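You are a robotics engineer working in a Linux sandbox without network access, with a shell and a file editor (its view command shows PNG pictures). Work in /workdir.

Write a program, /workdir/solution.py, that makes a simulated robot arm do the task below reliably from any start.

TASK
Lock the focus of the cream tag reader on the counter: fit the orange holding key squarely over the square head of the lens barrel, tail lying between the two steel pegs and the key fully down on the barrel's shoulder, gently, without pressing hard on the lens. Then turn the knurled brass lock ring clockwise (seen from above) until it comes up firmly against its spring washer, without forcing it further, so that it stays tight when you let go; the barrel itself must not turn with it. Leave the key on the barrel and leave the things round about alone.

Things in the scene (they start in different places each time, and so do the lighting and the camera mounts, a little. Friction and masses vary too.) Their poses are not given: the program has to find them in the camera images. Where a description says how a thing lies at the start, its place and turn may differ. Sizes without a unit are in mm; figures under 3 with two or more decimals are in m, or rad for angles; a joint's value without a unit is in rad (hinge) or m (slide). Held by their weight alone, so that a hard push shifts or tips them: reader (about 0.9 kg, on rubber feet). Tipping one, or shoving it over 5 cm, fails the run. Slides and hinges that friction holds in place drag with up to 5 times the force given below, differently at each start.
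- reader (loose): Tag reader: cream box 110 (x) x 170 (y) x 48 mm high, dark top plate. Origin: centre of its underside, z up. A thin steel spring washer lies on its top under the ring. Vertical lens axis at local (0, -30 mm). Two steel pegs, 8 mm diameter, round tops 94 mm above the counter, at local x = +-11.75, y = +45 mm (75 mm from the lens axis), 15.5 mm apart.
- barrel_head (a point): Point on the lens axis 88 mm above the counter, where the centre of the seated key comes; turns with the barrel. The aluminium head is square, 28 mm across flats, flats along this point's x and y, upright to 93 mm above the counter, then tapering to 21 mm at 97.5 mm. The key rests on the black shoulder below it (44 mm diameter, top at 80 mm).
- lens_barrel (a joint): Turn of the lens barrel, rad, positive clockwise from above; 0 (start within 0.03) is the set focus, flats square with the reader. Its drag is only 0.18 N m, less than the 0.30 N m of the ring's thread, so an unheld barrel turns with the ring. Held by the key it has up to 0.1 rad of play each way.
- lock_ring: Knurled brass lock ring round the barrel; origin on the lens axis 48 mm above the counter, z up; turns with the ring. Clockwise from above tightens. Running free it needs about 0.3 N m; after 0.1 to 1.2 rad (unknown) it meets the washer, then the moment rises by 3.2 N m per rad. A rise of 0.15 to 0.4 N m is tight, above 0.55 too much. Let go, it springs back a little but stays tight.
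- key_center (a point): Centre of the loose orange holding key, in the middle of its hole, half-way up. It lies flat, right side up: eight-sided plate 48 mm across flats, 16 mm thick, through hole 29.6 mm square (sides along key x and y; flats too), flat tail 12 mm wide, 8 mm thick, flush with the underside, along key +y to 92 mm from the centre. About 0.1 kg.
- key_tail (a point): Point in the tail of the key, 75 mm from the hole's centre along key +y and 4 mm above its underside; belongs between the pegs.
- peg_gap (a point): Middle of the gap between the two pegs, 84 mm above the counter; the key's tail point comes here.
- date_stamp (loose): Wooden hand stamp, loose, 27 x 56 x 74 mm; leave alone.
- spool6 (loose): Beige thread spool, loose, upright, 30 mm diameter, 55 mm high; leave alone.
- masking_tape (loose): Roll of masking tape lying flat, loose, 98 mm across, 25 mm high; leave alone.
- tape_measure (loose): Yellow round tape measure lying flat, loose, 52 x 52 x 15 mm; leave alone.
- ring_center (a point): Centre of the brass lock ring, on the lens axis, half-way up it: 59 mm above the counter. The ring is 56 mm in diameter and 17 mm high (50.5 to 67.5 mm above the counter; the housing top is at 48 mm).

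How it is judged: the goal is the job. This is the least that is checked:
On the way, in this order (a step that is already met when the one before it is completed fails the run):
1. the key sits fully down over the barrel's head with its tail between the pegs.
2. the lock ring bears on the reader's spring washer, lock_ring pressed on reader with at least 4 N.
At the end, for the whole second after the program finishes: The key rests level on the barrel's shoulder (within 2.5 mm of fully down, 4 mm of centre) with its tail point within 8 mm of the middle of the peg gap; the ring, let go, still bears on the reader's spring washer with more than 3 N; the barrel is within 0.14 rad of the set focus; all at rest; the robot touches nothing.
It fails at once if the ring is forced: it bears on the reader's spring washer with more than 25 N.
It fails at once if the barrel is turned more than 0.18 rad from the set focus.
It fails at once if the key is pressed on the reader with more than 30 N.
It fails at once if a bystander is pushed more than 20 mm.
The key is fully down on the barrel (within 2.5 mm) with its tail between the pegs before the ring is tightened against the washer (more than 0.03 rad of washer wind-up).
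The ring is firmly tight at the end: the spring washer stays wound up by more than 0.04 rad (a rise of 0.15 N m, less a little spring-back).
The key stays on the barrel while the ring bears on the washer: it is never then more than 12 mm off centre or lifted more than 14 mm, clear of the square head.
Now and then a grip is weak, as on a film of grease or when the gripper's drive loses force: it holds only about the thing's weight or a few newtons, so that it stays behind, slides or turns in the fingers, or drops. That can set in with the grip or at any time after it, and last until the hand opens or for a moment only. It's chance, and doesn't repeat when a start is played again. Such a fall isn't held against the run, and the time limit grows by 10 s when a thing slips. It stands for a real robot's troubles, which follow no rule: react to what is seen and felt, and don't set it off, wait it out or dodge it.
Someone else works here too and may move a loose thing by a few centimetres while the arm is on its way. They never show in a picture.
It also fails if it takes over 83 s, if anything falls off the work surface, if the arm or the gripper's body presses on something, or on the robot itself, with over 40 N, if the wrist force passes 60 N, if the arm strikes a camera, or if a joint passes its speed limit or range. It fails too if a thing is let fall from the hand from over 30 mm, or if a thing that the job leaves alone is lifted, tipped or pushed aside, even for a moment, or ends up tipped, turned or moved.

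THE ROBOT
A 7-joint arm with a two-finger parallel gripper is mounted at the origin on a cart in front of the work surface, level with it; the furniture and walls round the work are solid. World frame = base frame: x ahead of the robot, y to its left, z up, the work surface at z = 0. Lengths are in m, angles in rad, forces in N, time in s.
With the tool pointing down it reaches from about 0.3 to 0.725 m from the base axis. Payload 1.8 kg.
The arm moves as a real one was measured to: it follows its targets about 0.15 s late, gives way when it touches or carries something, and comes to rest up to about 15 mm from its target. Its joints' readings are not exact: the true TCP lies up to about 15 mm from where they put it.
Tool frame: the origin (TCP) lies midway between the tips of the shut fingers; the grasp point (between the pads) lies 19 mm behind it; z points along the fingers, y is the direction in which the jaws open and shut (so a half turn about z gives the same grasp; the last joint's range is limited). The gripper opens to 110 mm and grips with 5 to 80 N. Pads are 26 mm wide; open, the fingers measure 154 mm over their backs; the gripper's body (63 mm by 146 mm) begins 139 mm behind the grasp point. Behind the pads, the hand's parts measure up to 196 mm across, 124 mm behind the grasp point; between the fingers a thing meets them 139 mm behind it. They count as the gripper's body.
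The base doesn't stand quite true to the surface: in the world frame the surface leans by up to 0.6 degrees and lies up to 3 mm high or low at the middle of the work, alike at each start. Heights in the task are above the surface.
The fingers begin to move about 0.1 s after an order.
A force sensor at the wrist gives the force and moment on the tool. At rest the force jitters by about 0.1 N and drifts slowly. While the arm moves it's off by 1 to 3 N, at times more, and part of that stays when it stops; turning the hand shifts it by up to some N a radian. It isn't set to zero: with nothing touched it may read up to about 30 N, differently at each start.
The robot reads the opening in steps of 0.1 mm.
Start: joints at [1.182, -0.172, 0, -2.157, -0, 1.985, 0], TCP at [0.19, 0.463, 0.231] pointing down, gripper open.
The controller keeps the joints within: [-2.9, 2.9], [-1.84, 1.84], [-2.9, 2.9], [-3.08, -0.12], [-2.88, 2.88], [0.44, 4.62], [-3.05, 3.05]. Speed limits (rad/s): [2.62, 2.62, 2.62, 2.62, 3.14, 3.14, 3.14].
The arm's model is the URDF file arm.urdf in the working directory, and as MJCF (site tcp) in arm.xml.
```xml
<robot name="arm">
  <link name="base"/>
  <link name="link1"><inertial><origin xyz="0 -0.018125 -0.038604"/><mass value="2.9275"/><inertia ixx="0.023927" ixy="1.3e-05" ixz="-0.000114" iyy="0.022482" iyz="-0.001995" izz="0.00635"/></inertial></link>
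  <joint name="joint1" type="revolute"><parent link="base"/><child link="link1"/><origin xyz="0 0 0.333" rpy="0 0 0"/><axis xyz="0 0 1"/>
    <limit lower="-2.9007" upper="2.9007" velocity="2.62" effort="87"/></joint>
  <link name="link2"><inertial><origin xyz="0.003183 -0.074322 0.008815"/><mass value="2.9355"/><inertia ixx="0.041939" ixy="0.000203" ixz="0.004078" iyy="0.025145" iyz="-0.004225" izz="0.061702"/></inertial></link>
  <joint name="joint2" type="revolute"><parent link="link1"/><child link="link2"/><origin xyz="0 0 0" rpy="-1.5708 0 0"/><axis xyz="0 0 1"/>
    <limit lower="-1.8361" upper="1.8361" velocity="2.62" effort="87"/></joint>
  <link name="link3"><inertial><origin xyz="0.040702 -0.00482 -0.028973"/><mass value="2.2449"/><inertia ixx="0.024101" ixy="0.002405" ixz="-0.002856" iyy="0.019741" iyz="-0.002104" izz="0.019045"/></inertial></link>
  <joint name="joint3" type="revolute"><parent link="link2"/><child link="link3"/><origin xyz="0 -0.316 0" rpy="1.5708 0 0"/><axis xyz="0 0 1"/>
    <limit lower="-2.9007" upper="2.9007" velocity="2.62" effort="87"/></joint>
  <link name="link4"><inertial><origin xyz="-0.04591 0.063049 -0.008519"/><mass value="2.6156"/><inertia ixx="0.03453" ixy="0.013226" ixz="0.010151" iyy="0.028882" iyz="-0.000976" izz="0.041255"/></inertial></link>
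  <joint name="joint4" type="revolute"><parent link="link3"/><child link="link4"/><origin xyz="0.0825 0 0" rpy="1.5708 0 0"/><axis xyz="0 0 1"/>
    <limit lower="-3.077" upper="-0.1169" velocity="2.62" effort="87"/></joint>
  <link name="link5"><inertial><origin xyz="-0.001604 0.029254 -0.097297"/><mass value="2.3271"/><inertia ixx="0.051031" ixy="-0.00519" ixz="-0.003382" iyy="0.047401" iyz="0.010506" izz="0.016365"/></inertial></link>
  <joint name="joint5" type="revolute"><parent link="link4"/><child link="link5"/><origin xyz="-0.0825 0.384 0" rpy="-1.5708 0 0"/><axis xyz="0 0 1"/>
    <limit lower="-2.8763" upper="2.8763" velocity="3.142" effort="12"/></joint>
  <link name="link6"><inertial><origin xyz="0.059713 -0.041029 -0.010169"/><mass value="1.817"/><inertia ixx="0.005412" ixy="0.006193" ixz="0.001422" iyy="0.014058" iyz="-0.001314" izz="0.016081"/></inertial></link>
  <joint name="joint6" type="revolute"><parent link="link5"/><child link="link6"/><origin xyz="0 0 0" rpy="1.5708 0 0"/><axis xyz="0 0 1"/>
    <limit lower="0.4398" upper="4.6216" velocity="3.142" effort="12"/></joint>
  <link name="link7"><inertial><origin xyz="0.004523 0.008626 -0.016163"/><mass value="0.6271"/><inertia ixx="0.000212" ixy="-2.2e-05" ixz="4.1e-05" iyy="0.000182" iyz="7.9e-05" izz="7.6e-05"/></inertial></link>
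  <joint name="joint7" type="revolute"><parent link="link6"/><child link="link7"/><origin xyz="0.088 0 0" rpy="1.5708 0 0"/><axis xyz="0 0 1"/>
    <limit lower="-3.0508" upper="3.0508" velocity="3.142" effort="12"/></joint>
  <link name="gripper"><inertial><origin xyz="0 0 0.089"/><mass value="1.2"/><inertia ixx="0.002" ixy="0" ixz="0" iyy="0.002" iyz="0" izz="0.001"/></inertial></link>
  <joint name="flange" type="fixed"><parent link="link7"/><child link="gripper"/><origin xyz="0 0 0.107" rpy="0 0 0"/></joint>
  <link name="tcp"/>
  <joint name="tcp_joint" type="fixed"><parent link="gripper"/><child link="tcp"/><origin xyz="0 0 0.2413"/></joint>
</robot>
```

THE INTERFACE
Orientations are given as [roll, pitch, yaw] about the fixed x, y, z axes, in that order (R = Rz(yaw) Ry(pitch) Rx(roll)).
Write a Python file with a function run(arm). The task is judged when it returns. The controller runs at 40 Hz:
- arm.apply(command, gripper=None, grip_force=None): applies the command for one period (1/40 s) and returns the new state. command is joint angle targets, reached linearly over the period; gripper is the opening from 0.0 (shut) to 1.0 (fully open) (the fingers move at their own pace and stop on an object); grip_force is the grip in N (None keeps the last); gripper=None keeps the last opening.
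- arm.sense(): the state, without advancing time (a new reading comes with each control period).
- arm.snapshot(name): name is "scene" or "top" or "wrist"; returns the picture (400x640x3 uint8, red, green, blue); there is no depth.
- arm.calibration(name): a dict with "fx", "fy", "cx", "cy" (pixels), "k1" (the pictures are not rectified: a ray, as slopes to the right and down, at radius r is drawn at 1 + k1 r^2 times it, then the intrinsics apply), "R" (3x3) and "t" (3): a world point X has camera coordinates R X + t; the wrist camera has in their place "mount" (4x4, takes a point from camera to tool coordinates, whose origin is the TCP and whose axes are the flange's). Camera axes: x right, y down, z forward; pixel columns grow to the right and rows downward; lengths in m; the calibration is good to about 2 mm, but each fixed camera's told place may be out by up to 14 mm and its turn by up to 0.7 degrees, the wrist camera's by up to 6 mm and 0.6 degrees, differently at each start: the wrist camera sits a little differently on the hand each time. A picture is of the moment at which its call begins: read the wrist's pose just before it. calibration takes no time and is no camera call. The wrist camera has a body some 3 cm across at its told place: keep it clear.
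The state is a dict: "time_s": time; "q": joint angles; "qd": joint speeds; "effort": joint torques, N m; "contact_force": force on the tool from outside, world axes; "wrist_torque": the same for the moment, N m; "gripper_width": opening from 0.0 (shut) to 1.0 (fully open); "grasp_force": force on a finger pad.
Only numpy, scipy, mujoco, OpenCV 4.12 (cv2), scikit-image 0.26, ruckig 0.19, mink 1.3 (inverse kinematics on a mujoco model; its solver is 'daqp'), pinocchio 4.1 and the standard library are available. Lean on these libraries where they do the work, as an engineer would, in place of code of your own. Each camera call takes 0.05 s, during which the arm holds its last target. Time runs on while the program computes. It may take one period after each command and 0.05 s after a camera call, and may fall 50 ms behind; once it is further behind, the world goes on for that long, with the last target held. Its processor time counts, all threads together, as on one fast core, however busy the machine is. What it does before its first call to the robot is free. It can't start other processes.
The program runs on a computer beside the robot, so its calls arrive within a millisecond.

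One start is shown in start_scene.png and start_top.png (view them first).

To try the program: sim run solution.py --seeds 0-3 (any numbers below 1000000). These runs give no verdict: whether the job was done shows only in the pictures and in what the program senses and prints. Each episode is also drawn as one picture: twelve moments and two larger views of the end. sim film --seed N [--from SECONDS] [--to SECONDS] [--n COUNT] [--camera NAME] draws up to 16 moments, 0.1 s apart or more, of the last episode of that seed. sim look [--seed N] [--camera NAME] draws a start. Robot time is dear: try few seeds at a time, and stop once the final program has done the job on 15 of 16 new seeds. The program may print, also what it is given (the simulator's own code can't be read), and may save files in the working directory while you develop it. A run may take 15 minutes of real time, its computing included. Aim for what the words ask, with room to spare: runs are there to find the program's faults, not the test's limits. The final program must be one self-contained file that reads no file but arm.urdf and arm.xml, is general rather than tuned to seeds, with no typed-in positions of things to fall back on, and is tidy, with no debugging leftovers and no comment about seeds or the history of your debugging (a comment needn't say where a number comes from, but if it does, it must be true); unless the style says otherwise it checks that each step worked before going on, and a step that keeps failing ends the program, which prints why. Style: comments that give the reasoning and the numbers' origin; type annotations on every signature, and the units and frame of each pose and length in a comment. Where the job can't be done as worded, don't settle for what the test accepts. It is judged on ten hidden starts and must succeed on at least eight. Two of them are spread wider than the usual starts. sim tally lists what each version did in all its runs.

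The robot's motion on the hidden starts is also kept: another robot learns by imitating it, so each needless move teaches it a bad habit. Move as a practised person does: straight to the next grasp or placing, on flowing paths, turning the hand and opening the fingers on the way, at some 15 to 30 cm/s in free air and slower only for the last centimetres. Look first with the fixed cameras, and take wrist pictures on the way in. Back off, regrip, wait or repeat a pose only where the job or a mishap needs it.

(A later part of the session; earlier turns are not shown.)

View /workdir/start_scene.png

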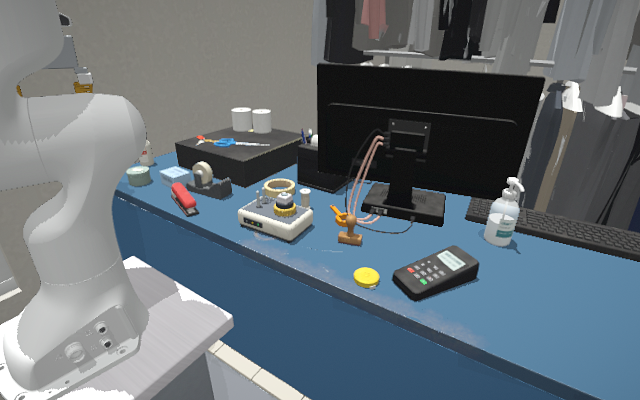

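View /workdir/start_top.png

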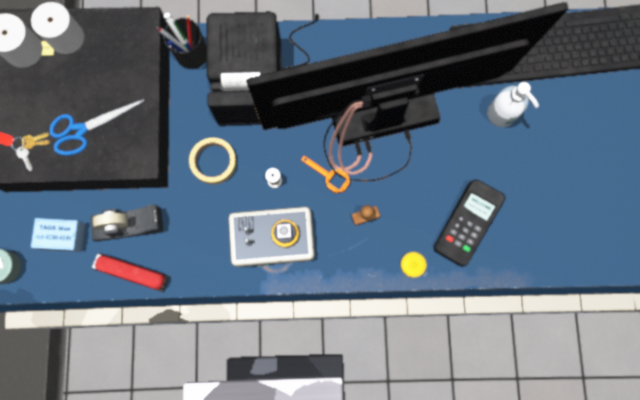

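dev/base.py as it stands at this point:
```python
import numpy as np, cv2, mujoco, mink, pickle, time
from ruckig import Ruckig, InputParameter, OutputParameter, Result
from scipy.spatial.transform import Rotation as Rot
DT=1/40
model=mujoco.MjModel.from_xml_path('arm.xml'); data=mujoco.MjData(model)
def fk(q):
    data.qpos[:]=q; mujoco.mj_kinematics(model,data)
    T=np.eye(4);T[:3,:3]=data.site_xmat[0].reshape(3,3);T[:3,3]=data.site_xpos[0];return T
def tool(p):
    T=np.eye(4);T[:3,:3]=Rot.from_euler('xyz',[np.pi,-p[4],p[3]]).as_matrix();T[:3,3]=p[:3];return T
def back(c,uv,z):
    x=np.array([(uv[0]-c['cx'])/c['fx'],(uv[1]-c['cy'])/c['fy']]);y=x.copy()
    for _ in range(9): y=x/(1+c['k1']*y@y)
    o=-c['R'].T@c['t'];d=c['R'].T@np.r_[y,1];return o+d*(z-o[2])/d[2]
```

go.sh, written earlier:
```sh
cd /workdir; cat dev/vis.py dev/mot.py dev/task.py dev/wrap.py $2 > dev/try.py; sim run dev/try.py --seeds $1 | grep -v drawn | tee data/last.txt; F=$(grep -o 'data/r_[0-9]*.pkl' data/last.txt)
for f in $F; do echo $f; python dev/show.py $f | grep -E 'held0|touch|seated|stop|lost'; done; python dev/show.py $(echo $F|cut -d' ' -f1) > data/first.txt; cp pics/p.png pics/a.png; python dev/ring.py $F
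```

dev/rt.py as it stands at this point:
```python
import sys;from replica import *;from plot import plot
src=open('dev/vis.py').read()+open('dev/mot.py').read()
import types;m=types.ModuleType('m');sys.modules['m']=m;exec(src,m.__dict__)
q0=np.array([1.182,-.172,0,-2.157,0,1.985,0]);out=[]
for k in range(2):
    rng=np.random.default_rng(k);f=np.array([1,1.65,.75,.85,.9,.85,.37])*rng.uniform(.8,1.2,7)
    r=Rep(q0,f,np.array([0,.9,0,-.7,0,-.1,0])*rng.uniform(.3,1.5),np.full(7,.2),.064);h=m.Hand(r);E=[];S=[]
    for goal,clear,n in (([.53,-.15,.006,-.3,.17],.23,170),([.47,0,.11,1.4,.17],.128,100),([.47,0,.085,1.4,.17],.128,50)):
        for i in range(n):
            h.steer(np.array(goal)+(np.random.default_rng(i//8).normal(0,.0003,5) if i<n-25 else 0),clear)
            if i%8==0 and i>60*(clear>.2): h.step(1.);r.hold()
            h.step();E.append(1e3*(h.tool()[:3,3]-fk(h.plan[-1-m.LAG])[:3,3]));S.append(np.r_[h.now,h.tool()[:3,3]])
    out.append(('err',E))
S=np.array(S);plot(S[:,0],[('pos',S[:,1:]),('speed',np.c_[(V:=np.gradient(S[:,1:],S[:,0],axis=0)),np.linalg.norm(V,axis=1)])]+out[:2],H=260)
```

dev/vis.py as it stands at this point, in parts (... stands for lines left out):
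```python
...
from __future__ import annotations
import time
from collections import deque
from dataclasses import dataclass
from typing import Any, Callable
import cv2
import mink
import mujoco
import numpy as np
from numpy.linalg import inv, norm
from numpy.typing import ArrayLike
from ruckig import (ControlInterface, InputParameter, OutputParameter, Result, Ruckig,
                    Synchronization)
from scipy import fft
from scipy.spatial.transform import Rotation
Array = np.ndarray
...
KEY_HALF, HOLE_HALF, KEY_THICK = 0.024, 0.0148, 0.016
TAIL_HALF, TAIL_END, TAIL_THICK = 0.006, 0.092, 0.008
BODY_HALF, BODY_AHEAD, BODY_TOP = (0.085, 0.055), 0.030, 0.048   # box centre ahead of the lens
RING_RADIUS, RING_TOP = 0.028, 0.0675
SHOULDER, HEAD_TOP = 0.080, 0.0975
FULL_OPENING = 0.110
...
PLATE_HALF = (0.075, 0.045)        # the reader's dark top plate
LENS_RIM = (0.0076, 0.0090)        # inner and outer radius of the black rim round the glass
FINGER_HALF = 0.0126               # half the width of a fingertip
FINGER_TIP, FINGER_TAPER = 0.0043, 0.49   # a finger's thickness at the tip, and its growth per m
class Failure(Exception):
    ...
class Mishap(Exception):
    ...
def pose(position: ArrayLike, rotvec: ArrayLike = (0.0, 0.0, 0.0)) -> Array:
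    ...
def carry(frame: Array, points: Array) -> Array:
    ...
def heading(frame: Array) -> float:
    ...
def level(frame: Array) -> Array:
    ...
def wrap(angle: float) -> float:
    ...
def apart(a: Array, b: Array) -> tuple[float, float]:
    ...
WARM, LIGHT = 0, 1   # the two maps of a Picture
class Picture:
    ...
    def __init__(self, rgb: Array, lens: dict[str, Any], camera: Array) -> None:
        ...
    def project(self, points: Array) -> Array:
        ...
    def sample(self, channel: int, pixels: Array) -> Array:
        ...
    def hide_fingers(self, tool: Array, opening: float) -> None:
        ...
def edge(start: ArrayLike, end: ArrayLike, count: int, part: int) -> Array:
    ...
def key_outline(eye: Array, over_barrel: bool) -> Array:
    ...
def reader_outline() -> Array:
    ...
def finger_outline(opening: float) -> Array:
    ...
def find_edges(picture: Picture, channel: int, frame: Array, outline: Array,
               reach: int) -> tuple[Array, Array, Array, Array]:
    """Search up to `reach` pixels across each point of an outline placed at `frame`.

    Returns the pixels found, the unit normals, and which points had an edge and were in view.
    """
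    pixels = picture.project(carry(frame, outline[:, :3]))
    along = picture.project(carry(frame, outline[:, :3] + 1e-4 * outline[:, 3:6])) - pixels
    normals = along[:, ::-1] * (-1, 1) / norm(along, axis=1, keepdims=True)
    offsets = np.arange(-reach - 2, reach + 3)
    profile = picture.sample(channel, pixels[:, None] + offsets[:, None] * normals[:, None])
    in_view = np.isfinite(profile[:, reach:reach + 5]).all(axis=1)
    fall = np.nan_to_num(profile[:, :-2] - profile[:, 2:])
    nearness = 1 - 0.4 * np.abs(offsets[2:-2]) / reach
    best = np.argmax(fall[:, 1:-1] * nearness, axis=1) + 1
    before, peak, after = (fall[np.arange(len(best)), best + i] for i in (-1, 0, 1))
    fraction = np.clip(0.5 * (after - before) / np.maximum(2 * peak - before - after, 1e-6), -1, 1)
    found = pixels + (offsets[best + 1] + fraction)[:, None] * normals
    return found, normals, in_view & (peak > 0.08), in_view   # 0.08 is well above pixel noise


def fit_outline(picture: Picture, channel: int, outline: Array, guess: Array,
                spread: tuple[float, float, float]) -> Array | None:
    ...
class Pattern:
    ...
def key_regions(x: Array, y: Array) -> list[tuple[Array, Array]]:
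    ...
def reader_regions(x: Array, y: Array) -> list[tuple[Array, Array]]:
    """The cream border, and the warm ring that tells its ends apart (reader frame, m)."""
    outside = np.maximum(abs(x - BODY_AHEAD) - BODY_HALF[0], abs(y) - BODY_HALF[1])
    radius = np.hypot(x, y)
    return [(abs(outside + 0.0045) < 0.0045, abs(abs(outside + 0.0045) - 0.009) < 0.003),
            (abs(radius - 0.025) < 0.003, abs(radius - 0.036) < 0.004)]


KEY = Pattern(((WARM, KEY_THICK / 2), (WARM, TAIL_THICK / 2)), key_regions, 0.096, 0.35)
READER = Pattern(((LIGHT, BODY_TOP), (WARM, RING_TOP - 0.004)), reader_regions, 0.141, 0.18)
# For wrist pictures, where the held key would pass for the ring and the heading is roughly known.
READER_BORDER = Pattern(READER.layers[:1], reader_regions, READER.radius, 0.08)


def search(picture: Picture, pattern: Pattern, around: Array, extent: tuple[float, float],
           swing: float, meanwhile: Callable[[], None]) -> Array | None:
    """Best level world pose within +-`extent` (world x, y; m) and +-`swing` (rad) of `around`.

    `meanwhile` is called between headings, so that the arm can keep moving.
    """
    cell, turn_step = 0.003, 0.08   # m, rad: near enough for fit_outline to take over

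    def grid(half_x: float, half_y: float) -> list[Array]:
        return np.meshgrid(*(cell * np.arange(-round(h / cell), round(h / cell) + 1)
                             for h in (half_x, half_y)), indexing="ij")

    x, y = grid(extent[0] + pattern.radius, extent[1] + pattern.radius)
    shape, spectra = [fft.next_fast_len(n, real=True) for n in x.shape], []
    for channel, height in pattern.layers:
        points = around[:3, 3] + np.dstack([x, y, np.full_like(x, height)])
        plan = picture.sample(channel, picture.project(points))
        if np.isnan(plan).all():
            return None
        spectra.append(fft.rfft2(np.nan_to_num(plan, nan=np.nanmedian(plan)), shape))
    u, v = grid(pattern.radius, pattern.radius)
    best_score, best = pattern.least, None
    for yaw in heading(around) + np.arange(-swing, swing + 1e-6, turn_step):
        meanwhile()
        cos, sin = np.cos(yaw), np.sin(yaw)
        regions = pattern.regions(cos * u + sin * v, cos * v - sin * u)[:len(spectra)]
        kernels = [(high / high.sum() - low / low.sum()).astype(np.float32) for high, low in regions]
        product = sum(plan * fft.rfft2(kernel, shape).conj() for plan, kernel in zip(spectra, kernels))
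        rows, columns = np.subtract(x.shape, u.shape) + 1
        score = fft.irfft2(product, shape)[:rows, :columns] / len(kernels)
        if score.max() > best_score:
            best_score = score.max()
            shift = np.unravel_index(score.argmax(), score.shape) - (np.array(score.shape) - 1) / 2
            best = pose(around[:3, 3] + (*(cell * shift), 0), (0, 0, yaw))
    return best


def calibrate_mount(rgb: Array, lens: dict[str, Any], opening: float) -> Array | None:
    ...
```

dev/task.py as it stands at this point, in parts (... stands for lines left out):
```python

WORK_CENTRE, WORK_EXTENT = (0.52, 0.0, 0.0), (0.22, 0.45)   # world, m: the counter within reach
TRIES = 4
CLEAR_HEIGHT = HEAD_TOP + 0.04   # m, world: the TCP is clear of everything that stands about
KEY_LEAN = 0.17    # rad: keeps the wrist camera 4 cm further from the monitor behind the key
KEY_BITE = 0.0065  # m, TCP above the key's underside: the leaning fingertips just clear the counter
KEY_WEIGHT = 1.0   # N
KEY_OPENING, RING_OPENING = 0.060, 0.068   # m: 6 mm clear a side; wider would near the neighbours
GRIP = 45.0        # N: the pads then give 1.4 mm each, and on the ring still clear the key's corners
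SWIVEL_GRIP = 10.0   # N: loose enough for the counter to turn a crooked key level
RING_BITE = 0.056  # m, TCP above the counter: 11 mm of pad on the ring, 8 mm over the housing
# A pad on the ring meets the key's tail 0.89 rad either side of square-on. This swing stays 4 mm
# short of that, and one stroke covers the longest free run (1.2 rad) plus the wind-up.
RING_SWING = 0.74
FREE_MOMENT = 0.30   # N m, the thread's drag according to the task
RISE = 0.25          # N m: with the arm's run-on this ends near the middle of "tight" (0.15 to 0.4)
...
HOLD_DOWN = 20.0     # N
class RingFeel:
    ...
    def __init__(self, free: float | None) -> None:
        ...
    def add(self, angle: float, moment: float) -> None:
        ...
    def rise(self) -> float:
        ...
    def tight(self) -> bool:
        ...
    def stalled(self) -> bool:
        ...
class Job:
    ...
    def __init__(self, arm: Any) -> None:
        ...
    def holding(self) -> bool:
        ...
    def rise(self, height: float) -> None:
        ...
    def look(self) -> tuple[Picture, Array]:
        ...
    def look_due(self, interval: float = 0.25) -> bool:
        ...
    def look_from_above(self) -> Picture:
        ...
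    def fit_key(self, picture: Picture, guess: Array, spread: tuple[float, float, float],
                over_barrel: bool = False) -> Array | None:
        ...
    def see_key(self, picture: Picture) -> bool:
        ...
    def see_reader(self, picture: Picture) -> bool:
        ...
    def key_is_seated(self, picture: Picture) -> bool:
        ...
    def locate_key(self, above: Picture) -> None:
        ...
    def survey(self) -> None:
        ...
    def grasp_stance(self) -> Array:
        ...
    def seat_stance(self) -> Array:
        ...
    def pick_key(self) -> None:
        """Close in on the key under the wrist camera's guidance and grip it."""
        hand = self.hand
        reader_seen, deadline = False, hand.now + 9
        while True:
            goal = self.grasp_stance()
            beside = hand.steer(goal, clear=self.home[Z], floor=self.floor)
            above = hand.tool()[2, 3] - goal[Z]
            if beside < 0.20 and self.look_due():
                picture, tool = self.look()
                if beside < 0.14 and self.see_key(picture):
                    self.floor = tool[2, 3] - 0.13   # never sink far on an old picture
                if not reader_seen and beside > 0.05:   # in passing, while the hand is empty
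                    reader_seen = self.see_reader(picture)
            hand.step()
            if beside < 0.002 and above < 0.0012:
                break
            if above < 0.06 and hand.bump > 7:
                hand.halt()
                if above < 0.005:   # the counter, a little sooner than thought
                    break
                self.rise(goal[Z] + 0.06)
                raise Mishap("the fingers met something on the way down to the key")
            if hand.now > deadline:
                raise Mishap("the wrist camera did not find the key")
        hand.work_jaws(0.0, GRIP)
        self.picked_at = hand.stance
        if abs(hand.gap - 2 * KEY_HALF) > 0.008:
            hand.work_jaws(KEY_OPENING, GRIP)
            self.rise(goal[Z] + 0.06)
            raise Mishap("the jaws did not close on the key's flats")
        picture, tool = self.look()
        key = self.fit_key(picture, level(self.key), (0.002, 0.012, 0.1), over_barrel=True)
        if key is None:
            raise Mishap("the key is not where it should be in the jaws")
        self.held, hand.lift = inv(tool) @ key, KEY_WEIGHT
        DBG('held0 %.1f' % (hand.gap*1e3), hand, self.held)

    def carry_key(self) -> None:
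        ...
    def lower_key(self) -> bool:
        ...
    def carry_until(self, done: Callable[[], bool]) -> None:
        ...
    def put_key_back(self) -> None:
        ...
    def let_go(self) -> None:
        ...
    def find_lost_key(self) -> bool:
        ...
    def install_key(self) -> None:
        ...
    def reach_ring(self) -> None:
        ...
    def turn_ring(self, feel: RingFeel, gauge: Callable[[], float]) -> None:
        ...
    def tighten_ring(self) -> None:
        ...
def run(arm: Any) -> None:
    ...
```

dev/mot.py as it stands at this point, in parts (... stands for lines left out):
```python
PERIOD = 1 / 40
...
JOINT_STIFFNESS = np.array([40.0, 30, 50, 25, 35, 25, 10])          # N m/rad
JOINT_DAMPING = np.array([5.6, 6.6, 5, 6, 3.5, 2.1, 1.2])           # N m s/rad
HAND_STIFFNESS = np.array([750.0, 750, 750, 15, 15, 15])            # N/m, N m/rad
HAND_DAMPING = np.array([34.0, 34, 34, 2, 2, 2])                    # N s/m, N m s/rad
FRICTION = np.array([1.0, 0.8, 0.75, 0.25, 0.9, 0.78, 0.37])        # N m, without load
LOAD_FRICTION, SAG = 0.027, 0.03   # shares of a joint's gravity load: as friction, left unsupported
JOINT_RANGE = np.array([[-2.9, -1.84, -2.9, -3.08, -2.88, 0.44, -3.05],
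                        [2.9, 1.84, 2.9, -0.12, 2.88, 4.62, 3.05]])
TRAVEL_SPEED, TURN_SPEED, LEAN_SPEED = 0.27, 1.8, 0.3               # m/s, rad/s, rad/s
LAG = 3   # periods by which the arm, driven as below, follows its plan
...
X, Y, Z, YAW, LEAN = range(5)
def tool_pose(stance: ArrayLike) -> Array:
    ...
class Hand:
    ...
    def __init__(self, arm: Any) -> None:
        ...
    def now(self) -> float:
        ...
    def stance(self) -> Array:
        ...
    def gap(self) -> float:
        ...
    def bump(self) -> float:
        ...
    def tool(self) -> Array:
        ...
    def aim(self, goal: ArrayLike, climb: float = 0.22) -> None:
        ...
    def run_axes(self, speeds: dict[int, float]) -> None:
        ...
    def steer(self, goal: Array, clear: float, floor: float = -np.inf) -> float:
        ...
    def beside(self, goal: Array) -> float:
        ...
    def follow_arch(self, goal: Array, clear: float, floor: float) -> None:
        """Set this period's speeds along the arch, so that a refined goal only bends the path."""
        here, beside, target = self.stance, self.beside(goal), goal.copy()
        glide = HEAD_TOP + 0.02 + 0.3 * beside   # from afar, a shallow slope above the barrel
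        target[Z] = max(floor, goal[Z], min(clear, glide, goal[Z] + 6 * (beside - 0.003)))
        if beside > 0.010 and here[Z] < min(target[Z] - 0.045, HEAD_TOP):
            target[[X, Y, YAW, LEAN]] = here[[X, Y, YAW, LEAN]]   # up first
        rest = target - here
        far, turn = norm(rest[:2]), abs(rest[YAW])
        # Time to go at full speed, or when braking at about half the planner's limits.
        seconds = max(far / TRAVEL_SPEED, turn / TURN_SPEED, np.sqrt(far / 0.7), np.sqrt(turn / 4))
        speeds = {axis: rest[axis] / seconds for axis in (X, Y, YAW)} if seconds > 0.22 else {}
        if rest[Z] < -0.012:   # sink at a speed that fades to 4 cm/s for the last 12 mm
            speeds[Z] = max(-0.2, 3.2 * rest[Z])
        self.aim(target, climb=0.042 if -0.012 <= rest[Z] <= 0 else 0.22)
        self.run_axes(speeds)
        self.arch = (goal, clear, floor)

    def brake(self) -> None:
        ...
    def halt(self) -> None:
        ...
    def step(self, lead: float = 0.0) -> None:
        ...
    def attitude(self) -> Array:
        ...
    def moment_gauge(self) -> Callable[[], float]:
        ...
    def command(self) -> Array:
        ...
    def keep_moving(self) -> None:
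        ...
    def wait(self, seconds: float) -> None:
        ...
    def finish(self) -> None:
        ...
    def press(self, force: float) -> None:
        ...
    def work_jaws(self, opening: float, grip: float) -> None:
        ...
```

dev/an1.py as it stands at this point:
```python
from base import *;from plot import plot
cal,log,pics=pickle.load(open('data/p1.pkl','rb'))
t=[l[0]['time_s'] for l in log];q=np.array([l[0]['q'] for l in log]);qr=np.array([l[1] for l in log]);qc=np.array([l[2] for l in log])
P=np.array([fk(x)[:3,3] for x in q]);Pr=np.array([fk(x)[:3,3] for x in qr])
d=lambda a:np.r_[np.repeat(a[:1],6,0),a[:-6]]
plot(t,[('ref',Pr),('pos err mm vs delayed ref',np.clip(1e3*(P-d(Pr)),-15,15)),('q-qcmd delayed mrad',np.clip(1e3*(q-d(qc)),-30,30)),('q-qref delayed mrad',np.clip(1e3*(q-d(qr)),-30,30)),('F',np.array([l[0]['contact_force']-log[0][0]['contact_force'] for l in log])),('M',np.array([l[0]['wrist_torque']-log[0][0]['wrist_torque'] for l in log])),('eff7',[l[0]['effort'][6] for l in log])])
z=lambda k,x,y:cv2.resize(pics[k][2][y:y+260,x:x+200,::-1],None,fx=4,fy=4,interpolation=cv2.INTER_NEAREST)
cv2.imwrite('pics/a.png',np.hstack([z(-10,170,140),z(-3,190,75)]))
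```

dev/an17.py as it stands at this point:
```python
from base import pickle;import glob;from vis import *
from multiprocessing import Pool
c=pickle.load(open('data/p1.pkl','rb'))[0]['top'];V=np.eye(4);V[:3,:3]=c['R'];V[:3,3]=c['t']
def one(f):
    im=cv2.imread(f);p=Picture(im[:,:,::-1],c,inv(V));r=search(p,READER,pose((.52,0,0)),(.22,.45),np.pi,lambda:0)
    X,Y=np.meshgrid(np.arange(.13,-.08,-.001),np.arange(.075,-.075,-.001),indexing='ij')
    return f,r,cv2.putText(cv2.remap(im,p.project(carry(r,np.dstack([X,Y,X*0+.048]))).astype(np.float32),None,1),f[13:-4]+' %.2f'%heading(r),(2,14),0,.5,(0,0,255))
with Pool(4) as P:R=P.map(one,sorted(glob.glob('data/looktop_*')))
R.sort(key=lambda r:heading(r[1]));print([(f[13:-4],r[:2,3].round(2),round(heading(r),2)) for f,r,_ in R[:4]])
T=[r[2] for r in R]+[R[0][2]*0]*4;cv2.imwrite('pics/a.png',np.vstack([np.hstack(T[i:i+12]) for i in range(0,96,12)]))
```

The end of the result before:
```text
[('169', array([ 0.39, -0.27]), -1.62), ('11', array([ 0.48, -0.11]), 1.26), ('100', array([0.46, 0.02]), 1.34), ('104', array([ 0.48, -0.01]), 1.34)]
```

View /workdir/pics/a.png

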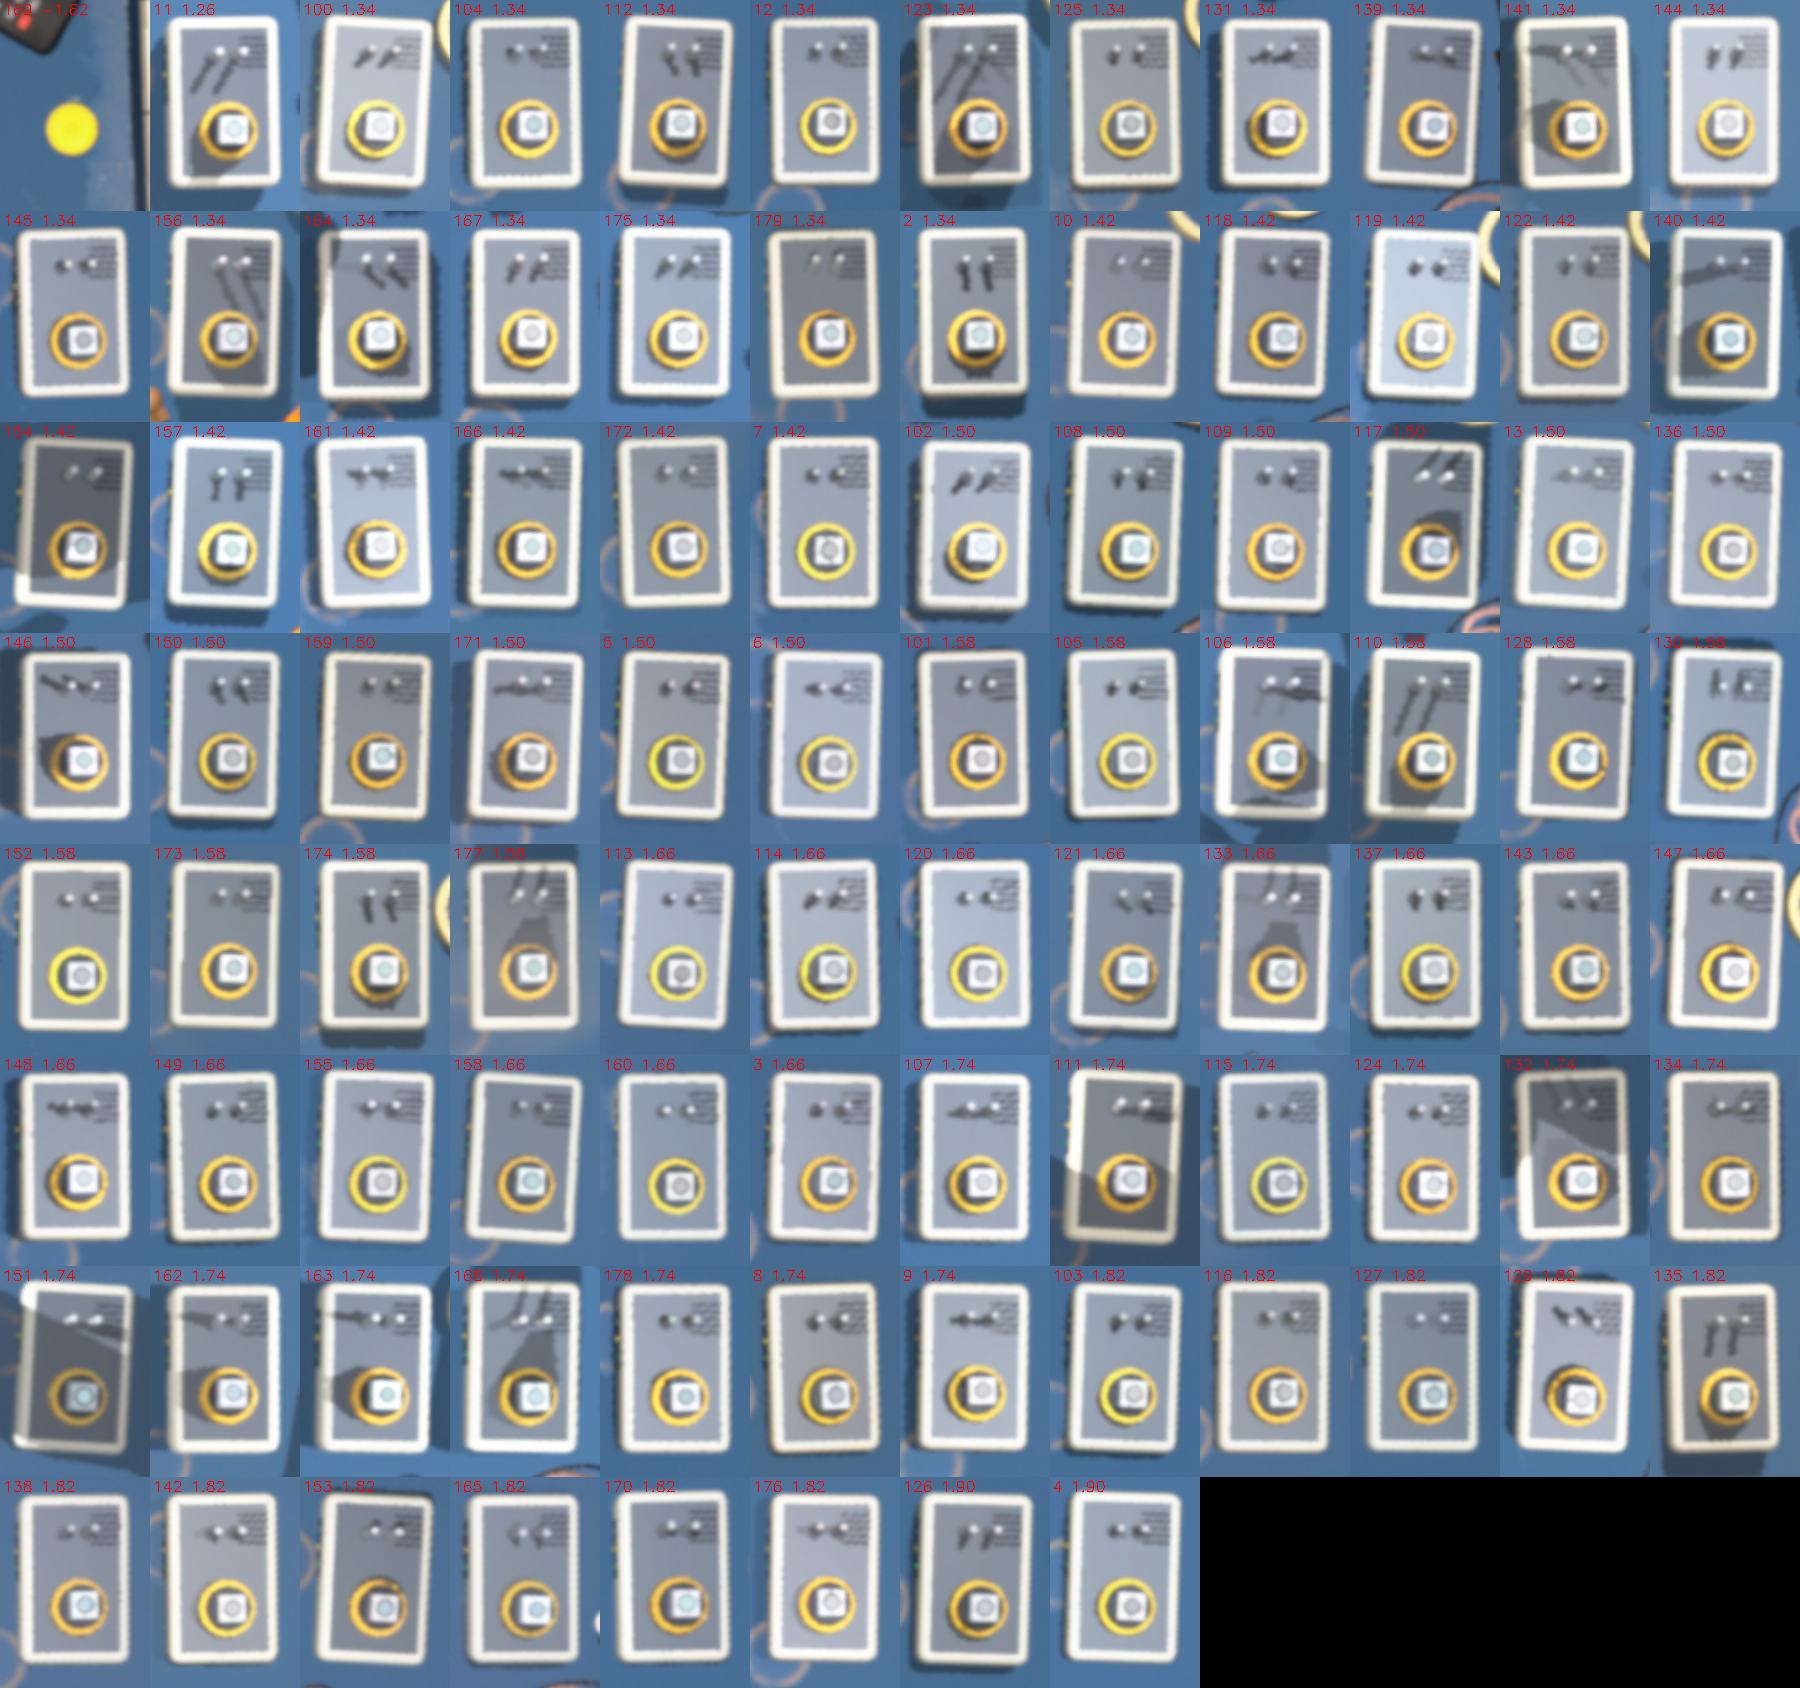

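```bash
cd /workdir; python - <<'E'
s=open('dev/vis.py').read()
a=s.index("        regions = pattern.regions(");b=s.index("        if score.max() > best_score")
s=s[:a]+'''        regions = pattern.regions(cos * u + sin * v, cos * v - sin * u)
        score = np.inf
        for spectrum, (high, low) in zip(spectra, regions):   # the weakest layer decides
            kernel = fft.rfft2((high / high.sum() - low / low.sum()).astype(np.float32), shape)
            score = np.minimum(score, fft.irfft2(spectrum * kernel.conj(), shape)[:rows, :columns])
'''+s[b:]
s=s.replace("    best_score, best = pattern.least, None\n","    rows, columns = np.subtract(x.shape, u.shape) + 1\n    best_score, best = pattern.least, None\n")
s=s.replace("abs(radius - 0.036) < 0.004)]","(abs(radius - 0.036) < 0.004) | (radius < 0.014))]")
s=s.replace("key_regions, 0.096, 0.35","key_regions, 0.096, 0.25").replace("reader_regions, 0.141, 0.18","reader_regions, 0.141, 0.10")
s=s.replace("(peak > 0.08), in_view   # 0.08 is well above pixel noise","(peak > 0.05), in_view   # 0.05 is well above pixel noise")
s=s.replace("cell, turn_step = 0.003, 0.08   # m, rad: near enough for fit_outline to take over","# m, rad: near enough for fit_outline to take over; a wide search is only for setting off.\n    cell, turn_step = (0.003, 0.08) if max(extent) < 0.3 else (0.004, 0.1)")
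open('dev/vis.py','w').write(s)
s=open('dev/task.py').read()
s=s.replace("KEY_OPENING, RING_OPENING = 0.060, 0.068   # m: 6 mm clear a side; wider would near the neighbours","KEY_OPENING = 0.057    # m: 4.5 mm clear a side; the fingers' backs may be close to a neighbour\nRING_OPENING = 0.068   # m: 6 mm clear a side")
s=s.replace("if above < 0.06 and hand.bump > 7:","if above < 0.06 and hand.bump > (6 if above < 0.005 else 12):")
open('dev/task.py','w').write(s)
s=open('dev/mot.py').read();s=s.replace("6 * (beside - 0.003)","6 * (beside - 0.002)");open('dev/mot.py','w').write(s)
E
cat > dev/an18.py <<'E'
from base import pickle;import glob,dataclasses;from vis import *
from multiprocessing import Pool
c=pickle.load(open('data/p1.pkl','rb'))[0]['top'];V=np.eye(4);V[:3,:3]=c['R'];V[:3,3]=c['t']
def one(f):
    p=Picture(cv2.imread(f)[:,:,::-1],c,inv(V));o=[]
    for P in (KEY,READER):
        r=search(p,dataclasses.replace(P,least=P.least*1.5),pose((.52,0,0)),(.22,.45),np.pi,lambda:0)
        if r is None: print(f,'under 1.5x',P.least);r=search(p,P,pose((.52,0,0)),(.22,.45),np.pi,lambda:0)
        o+=[*r[:2,3],heading(r)]
    return o
with Pool(4) as P:R=np.array(P.map(one,sorted(glob.glob('data/looktop_*'))))
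print(len(R),R.min(0).round(2),R.max(0).round(2))
E
OMP_NUM_THREADS=1 OPENBLAS_NUM_THREADS=1 python dev/an18.py; bash dev/go.sh 101,119,158,169,154,10
```

View /workdir/pics/p.png

View /workdir/pics/a.png

```text
92 [ 0.36 -0.33 -0.74  0.42 -0.12  1.26] [ 0.58 -0.08  0.96  0.57  0.07  1.86]
seed 101: ran (14.55 s)
  peaks (forces smoothed over 0.04 s; joint_speed as a share of its limit): {'wrist_N': 23.97, 'joint_speed': 0.64}
  printed:
    Done: the key is seated and the ring is tight.
    data/r_14425259.pkl
seed 119: ran (13.9 s)
  peaks (forces smoothed over 0.04 s; joint_speed as a share of its limit): {'wrist_N': 18.97, 'joint_speed': 0.61}; upsets: ['holding_key was moved 27 mm at 2.9 s']
  printed:
    Done: the key is seated and the ring is tight.
    data/r_10927580.pkl
seed 158: ran (14.84 s, 0.07 s of it while the program computed)
  peaks (forces smoothed over 0.04 s; joint_speed as a share of its limit): {'wrist_N': 17.63, 'joint_speed': 0.43}; upsets: ['holding_key was moved 27 mm at 2.8 s']
  printed:
    Done: the key is seated and the ring is tight.
    data/r_15745733.pkl
seed 169: ran (15.32 s, 0.07 s of it while the program computed)
  peaks (forces smoothed over 0.04 s; joint_speed as a share of its limit): {'wrist_N': 24.29, 'joint_speed': 0.58}; upsets: ['holding_key was moved 21 mm at 2.7 s']
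  printed:
    Done: the key is seated and the ring is tight.
    data/r_11641342.pkl
seed 154: ran (14.85 s)
  peaks (forces smoothed over 0.04 s; joint_speed as a share of its limit): {'wrist_N': 22.62, 'joint_speed': 0.43}
  printed:
    Done: the key is seated and the ring is tight.
    data/r_13215843.pkl
seed 10: ran (15.05 s)
  peaks (forces smoothed over 0.04 s; joint_speed as a share of its limit): {'wrist_N': 24.56, 'joint_speed': 0.43}
  printed:
    Done: the key is seated and the ring is tight.
    data/r_12127924.pkl
6 run
data/r_14425259.pkl
 4.67 held0 45.2 tcp [ 441.4 -112.5    9.2] [ -0.9  -0.4   6.  180.  -10.    0.2]
 7.53 touch 0.7 3.8N tcp [437.   -6.1  88.2] 
 8.03 seated     tcp [437.1  -6.6  88.2] [-0.5 -0.5  0.6  0.4  0.6 -0.1]
11.82 stop a=0.944 level=0.356 rise=0.250 met=0.8947975220530822 (np.True_, False, np.False_) tcp [436.8  -5.   57.3] 
13.25 seated     tcp [436.8  -4.9 137.4] [ 0.9  0.6  1.   0.4  0.5 -1.8]
data/r_10927580.pkl
 5.00 held0 45.2 tcp [ 433.8 -187.9    9.1] [ -0.9  -0.3   5.4 179.9  -9.9   0.3]
 7.97 touch 1.2 3.6N tcp [435.1 -32.2  88. ] 
 8.47 seated     tcp [435.2 -32.5  88.2] [-0.8 -0.5  0.6  0.6  0.7 -0.2]
11.18 stop a=0.362 level=0.306 rise=0.253 met=0.3003938487072402 (np.True_, False, np.False_) tcp [435.4 -29.6  58.4] 
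12.60 seated     tcp [435.3 -29.4 137.4] [-0.5 -0.5  0.8 -0.3  0.7 -0.3]
data/r_15745733.pkl
 5.20 held0 45.2 tcp [ 560.3 -186.3    7.2] [ -0.7  -0.4   5.8 179.9  -9.6   0.1]
 8.15 touch 0.7 4.3N tcp [452.7  10.9  87.1] 
 8.65 seated     tcp [452.5  11.   87. ] [-0.6 -0.5  0.3  0.4  0.8  0.2]
12.05 stop a=0.702 level=0.299 rise=0.251 met=0.6491688145085561 (np.True_, False, np.False_) tcp [453.   14.   58.1] 
13.47 seated     tcp [452.9  14.2 137.3] [-0.4 -0.4  0.7  0.2  0.7  0.2]
data/r_11641342.pkl
 4.88 held0 45.2 tcp [ 482.  -152.     8.9] [  -1.2   -0.4    6.  -179.9  -10.     0.3]
 7.88 touch 0.0 6.9N tcp [458.1 -10.9  88. ] 
 8.38 seated     tcp [458.2 -10.9  88.1] [-0.6 -0.5 -0.1  0.6  0.7  0.1]
12.53 stop a=1.069 level=0.352 rise=0.253 met=0.9968467545693551 (np.True_, False, np.False_) tcp [457.9 -10.   57.3] 
13.95 seated     tcp [458.   -9.9 137.4] [ 0.1  0.3  0.2  0.7  0.8 -0.4]
data/r_13215843.pkl
 5.28 held0 45.2 tcp [ 483.  -296.4    8.4] [  -1.1   -0.4    5.7 -180.    -9.9    0.2]
 8.45 touch 0.0 7.4N tcp [483.7 -16.9  87.6] 
 8.95 seated     tcp [483.8 -16.9  88. ] [-0.6 -0.5  0.6  0.3  0.9 -0.5]
12.12 stop a=0.636 level=0.344 rise=0.256 met=0.5793963336114087 (np.True_, False, np.False_) tcp [483.  -16.1  58. ] 
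13.55 seated     tcp [483.  -16.1 137.4] [ 0.8  0.7  1.3  0.4  0.9 -1.9]
data/r_12127924.pkl
 5.00 held0 45.2 tcp [ 363.3 -236.6    8.6] [ -0.7  -0.3   5.2 180.   -9.7   0.2]
 8.00 touch 0.7 4.5N tcp [473.6 -35.6  87.5] 
 8.50 seated     tcp [474.  -35.6  87.7] [-0.6 -0.7  0.4  0.4  0.8  0.3]
12.32 stop a=0.925 level=0.331 rise=0.251 met=0.8716634470761111 (np.True_, False, np.False_) tcp [473.3 -34.1  57.4] 
13.75 seated     tcp [473.4 -34.1 137.4] [-0.4 -0.2  0.8  0.3  0.8  0.3]
```

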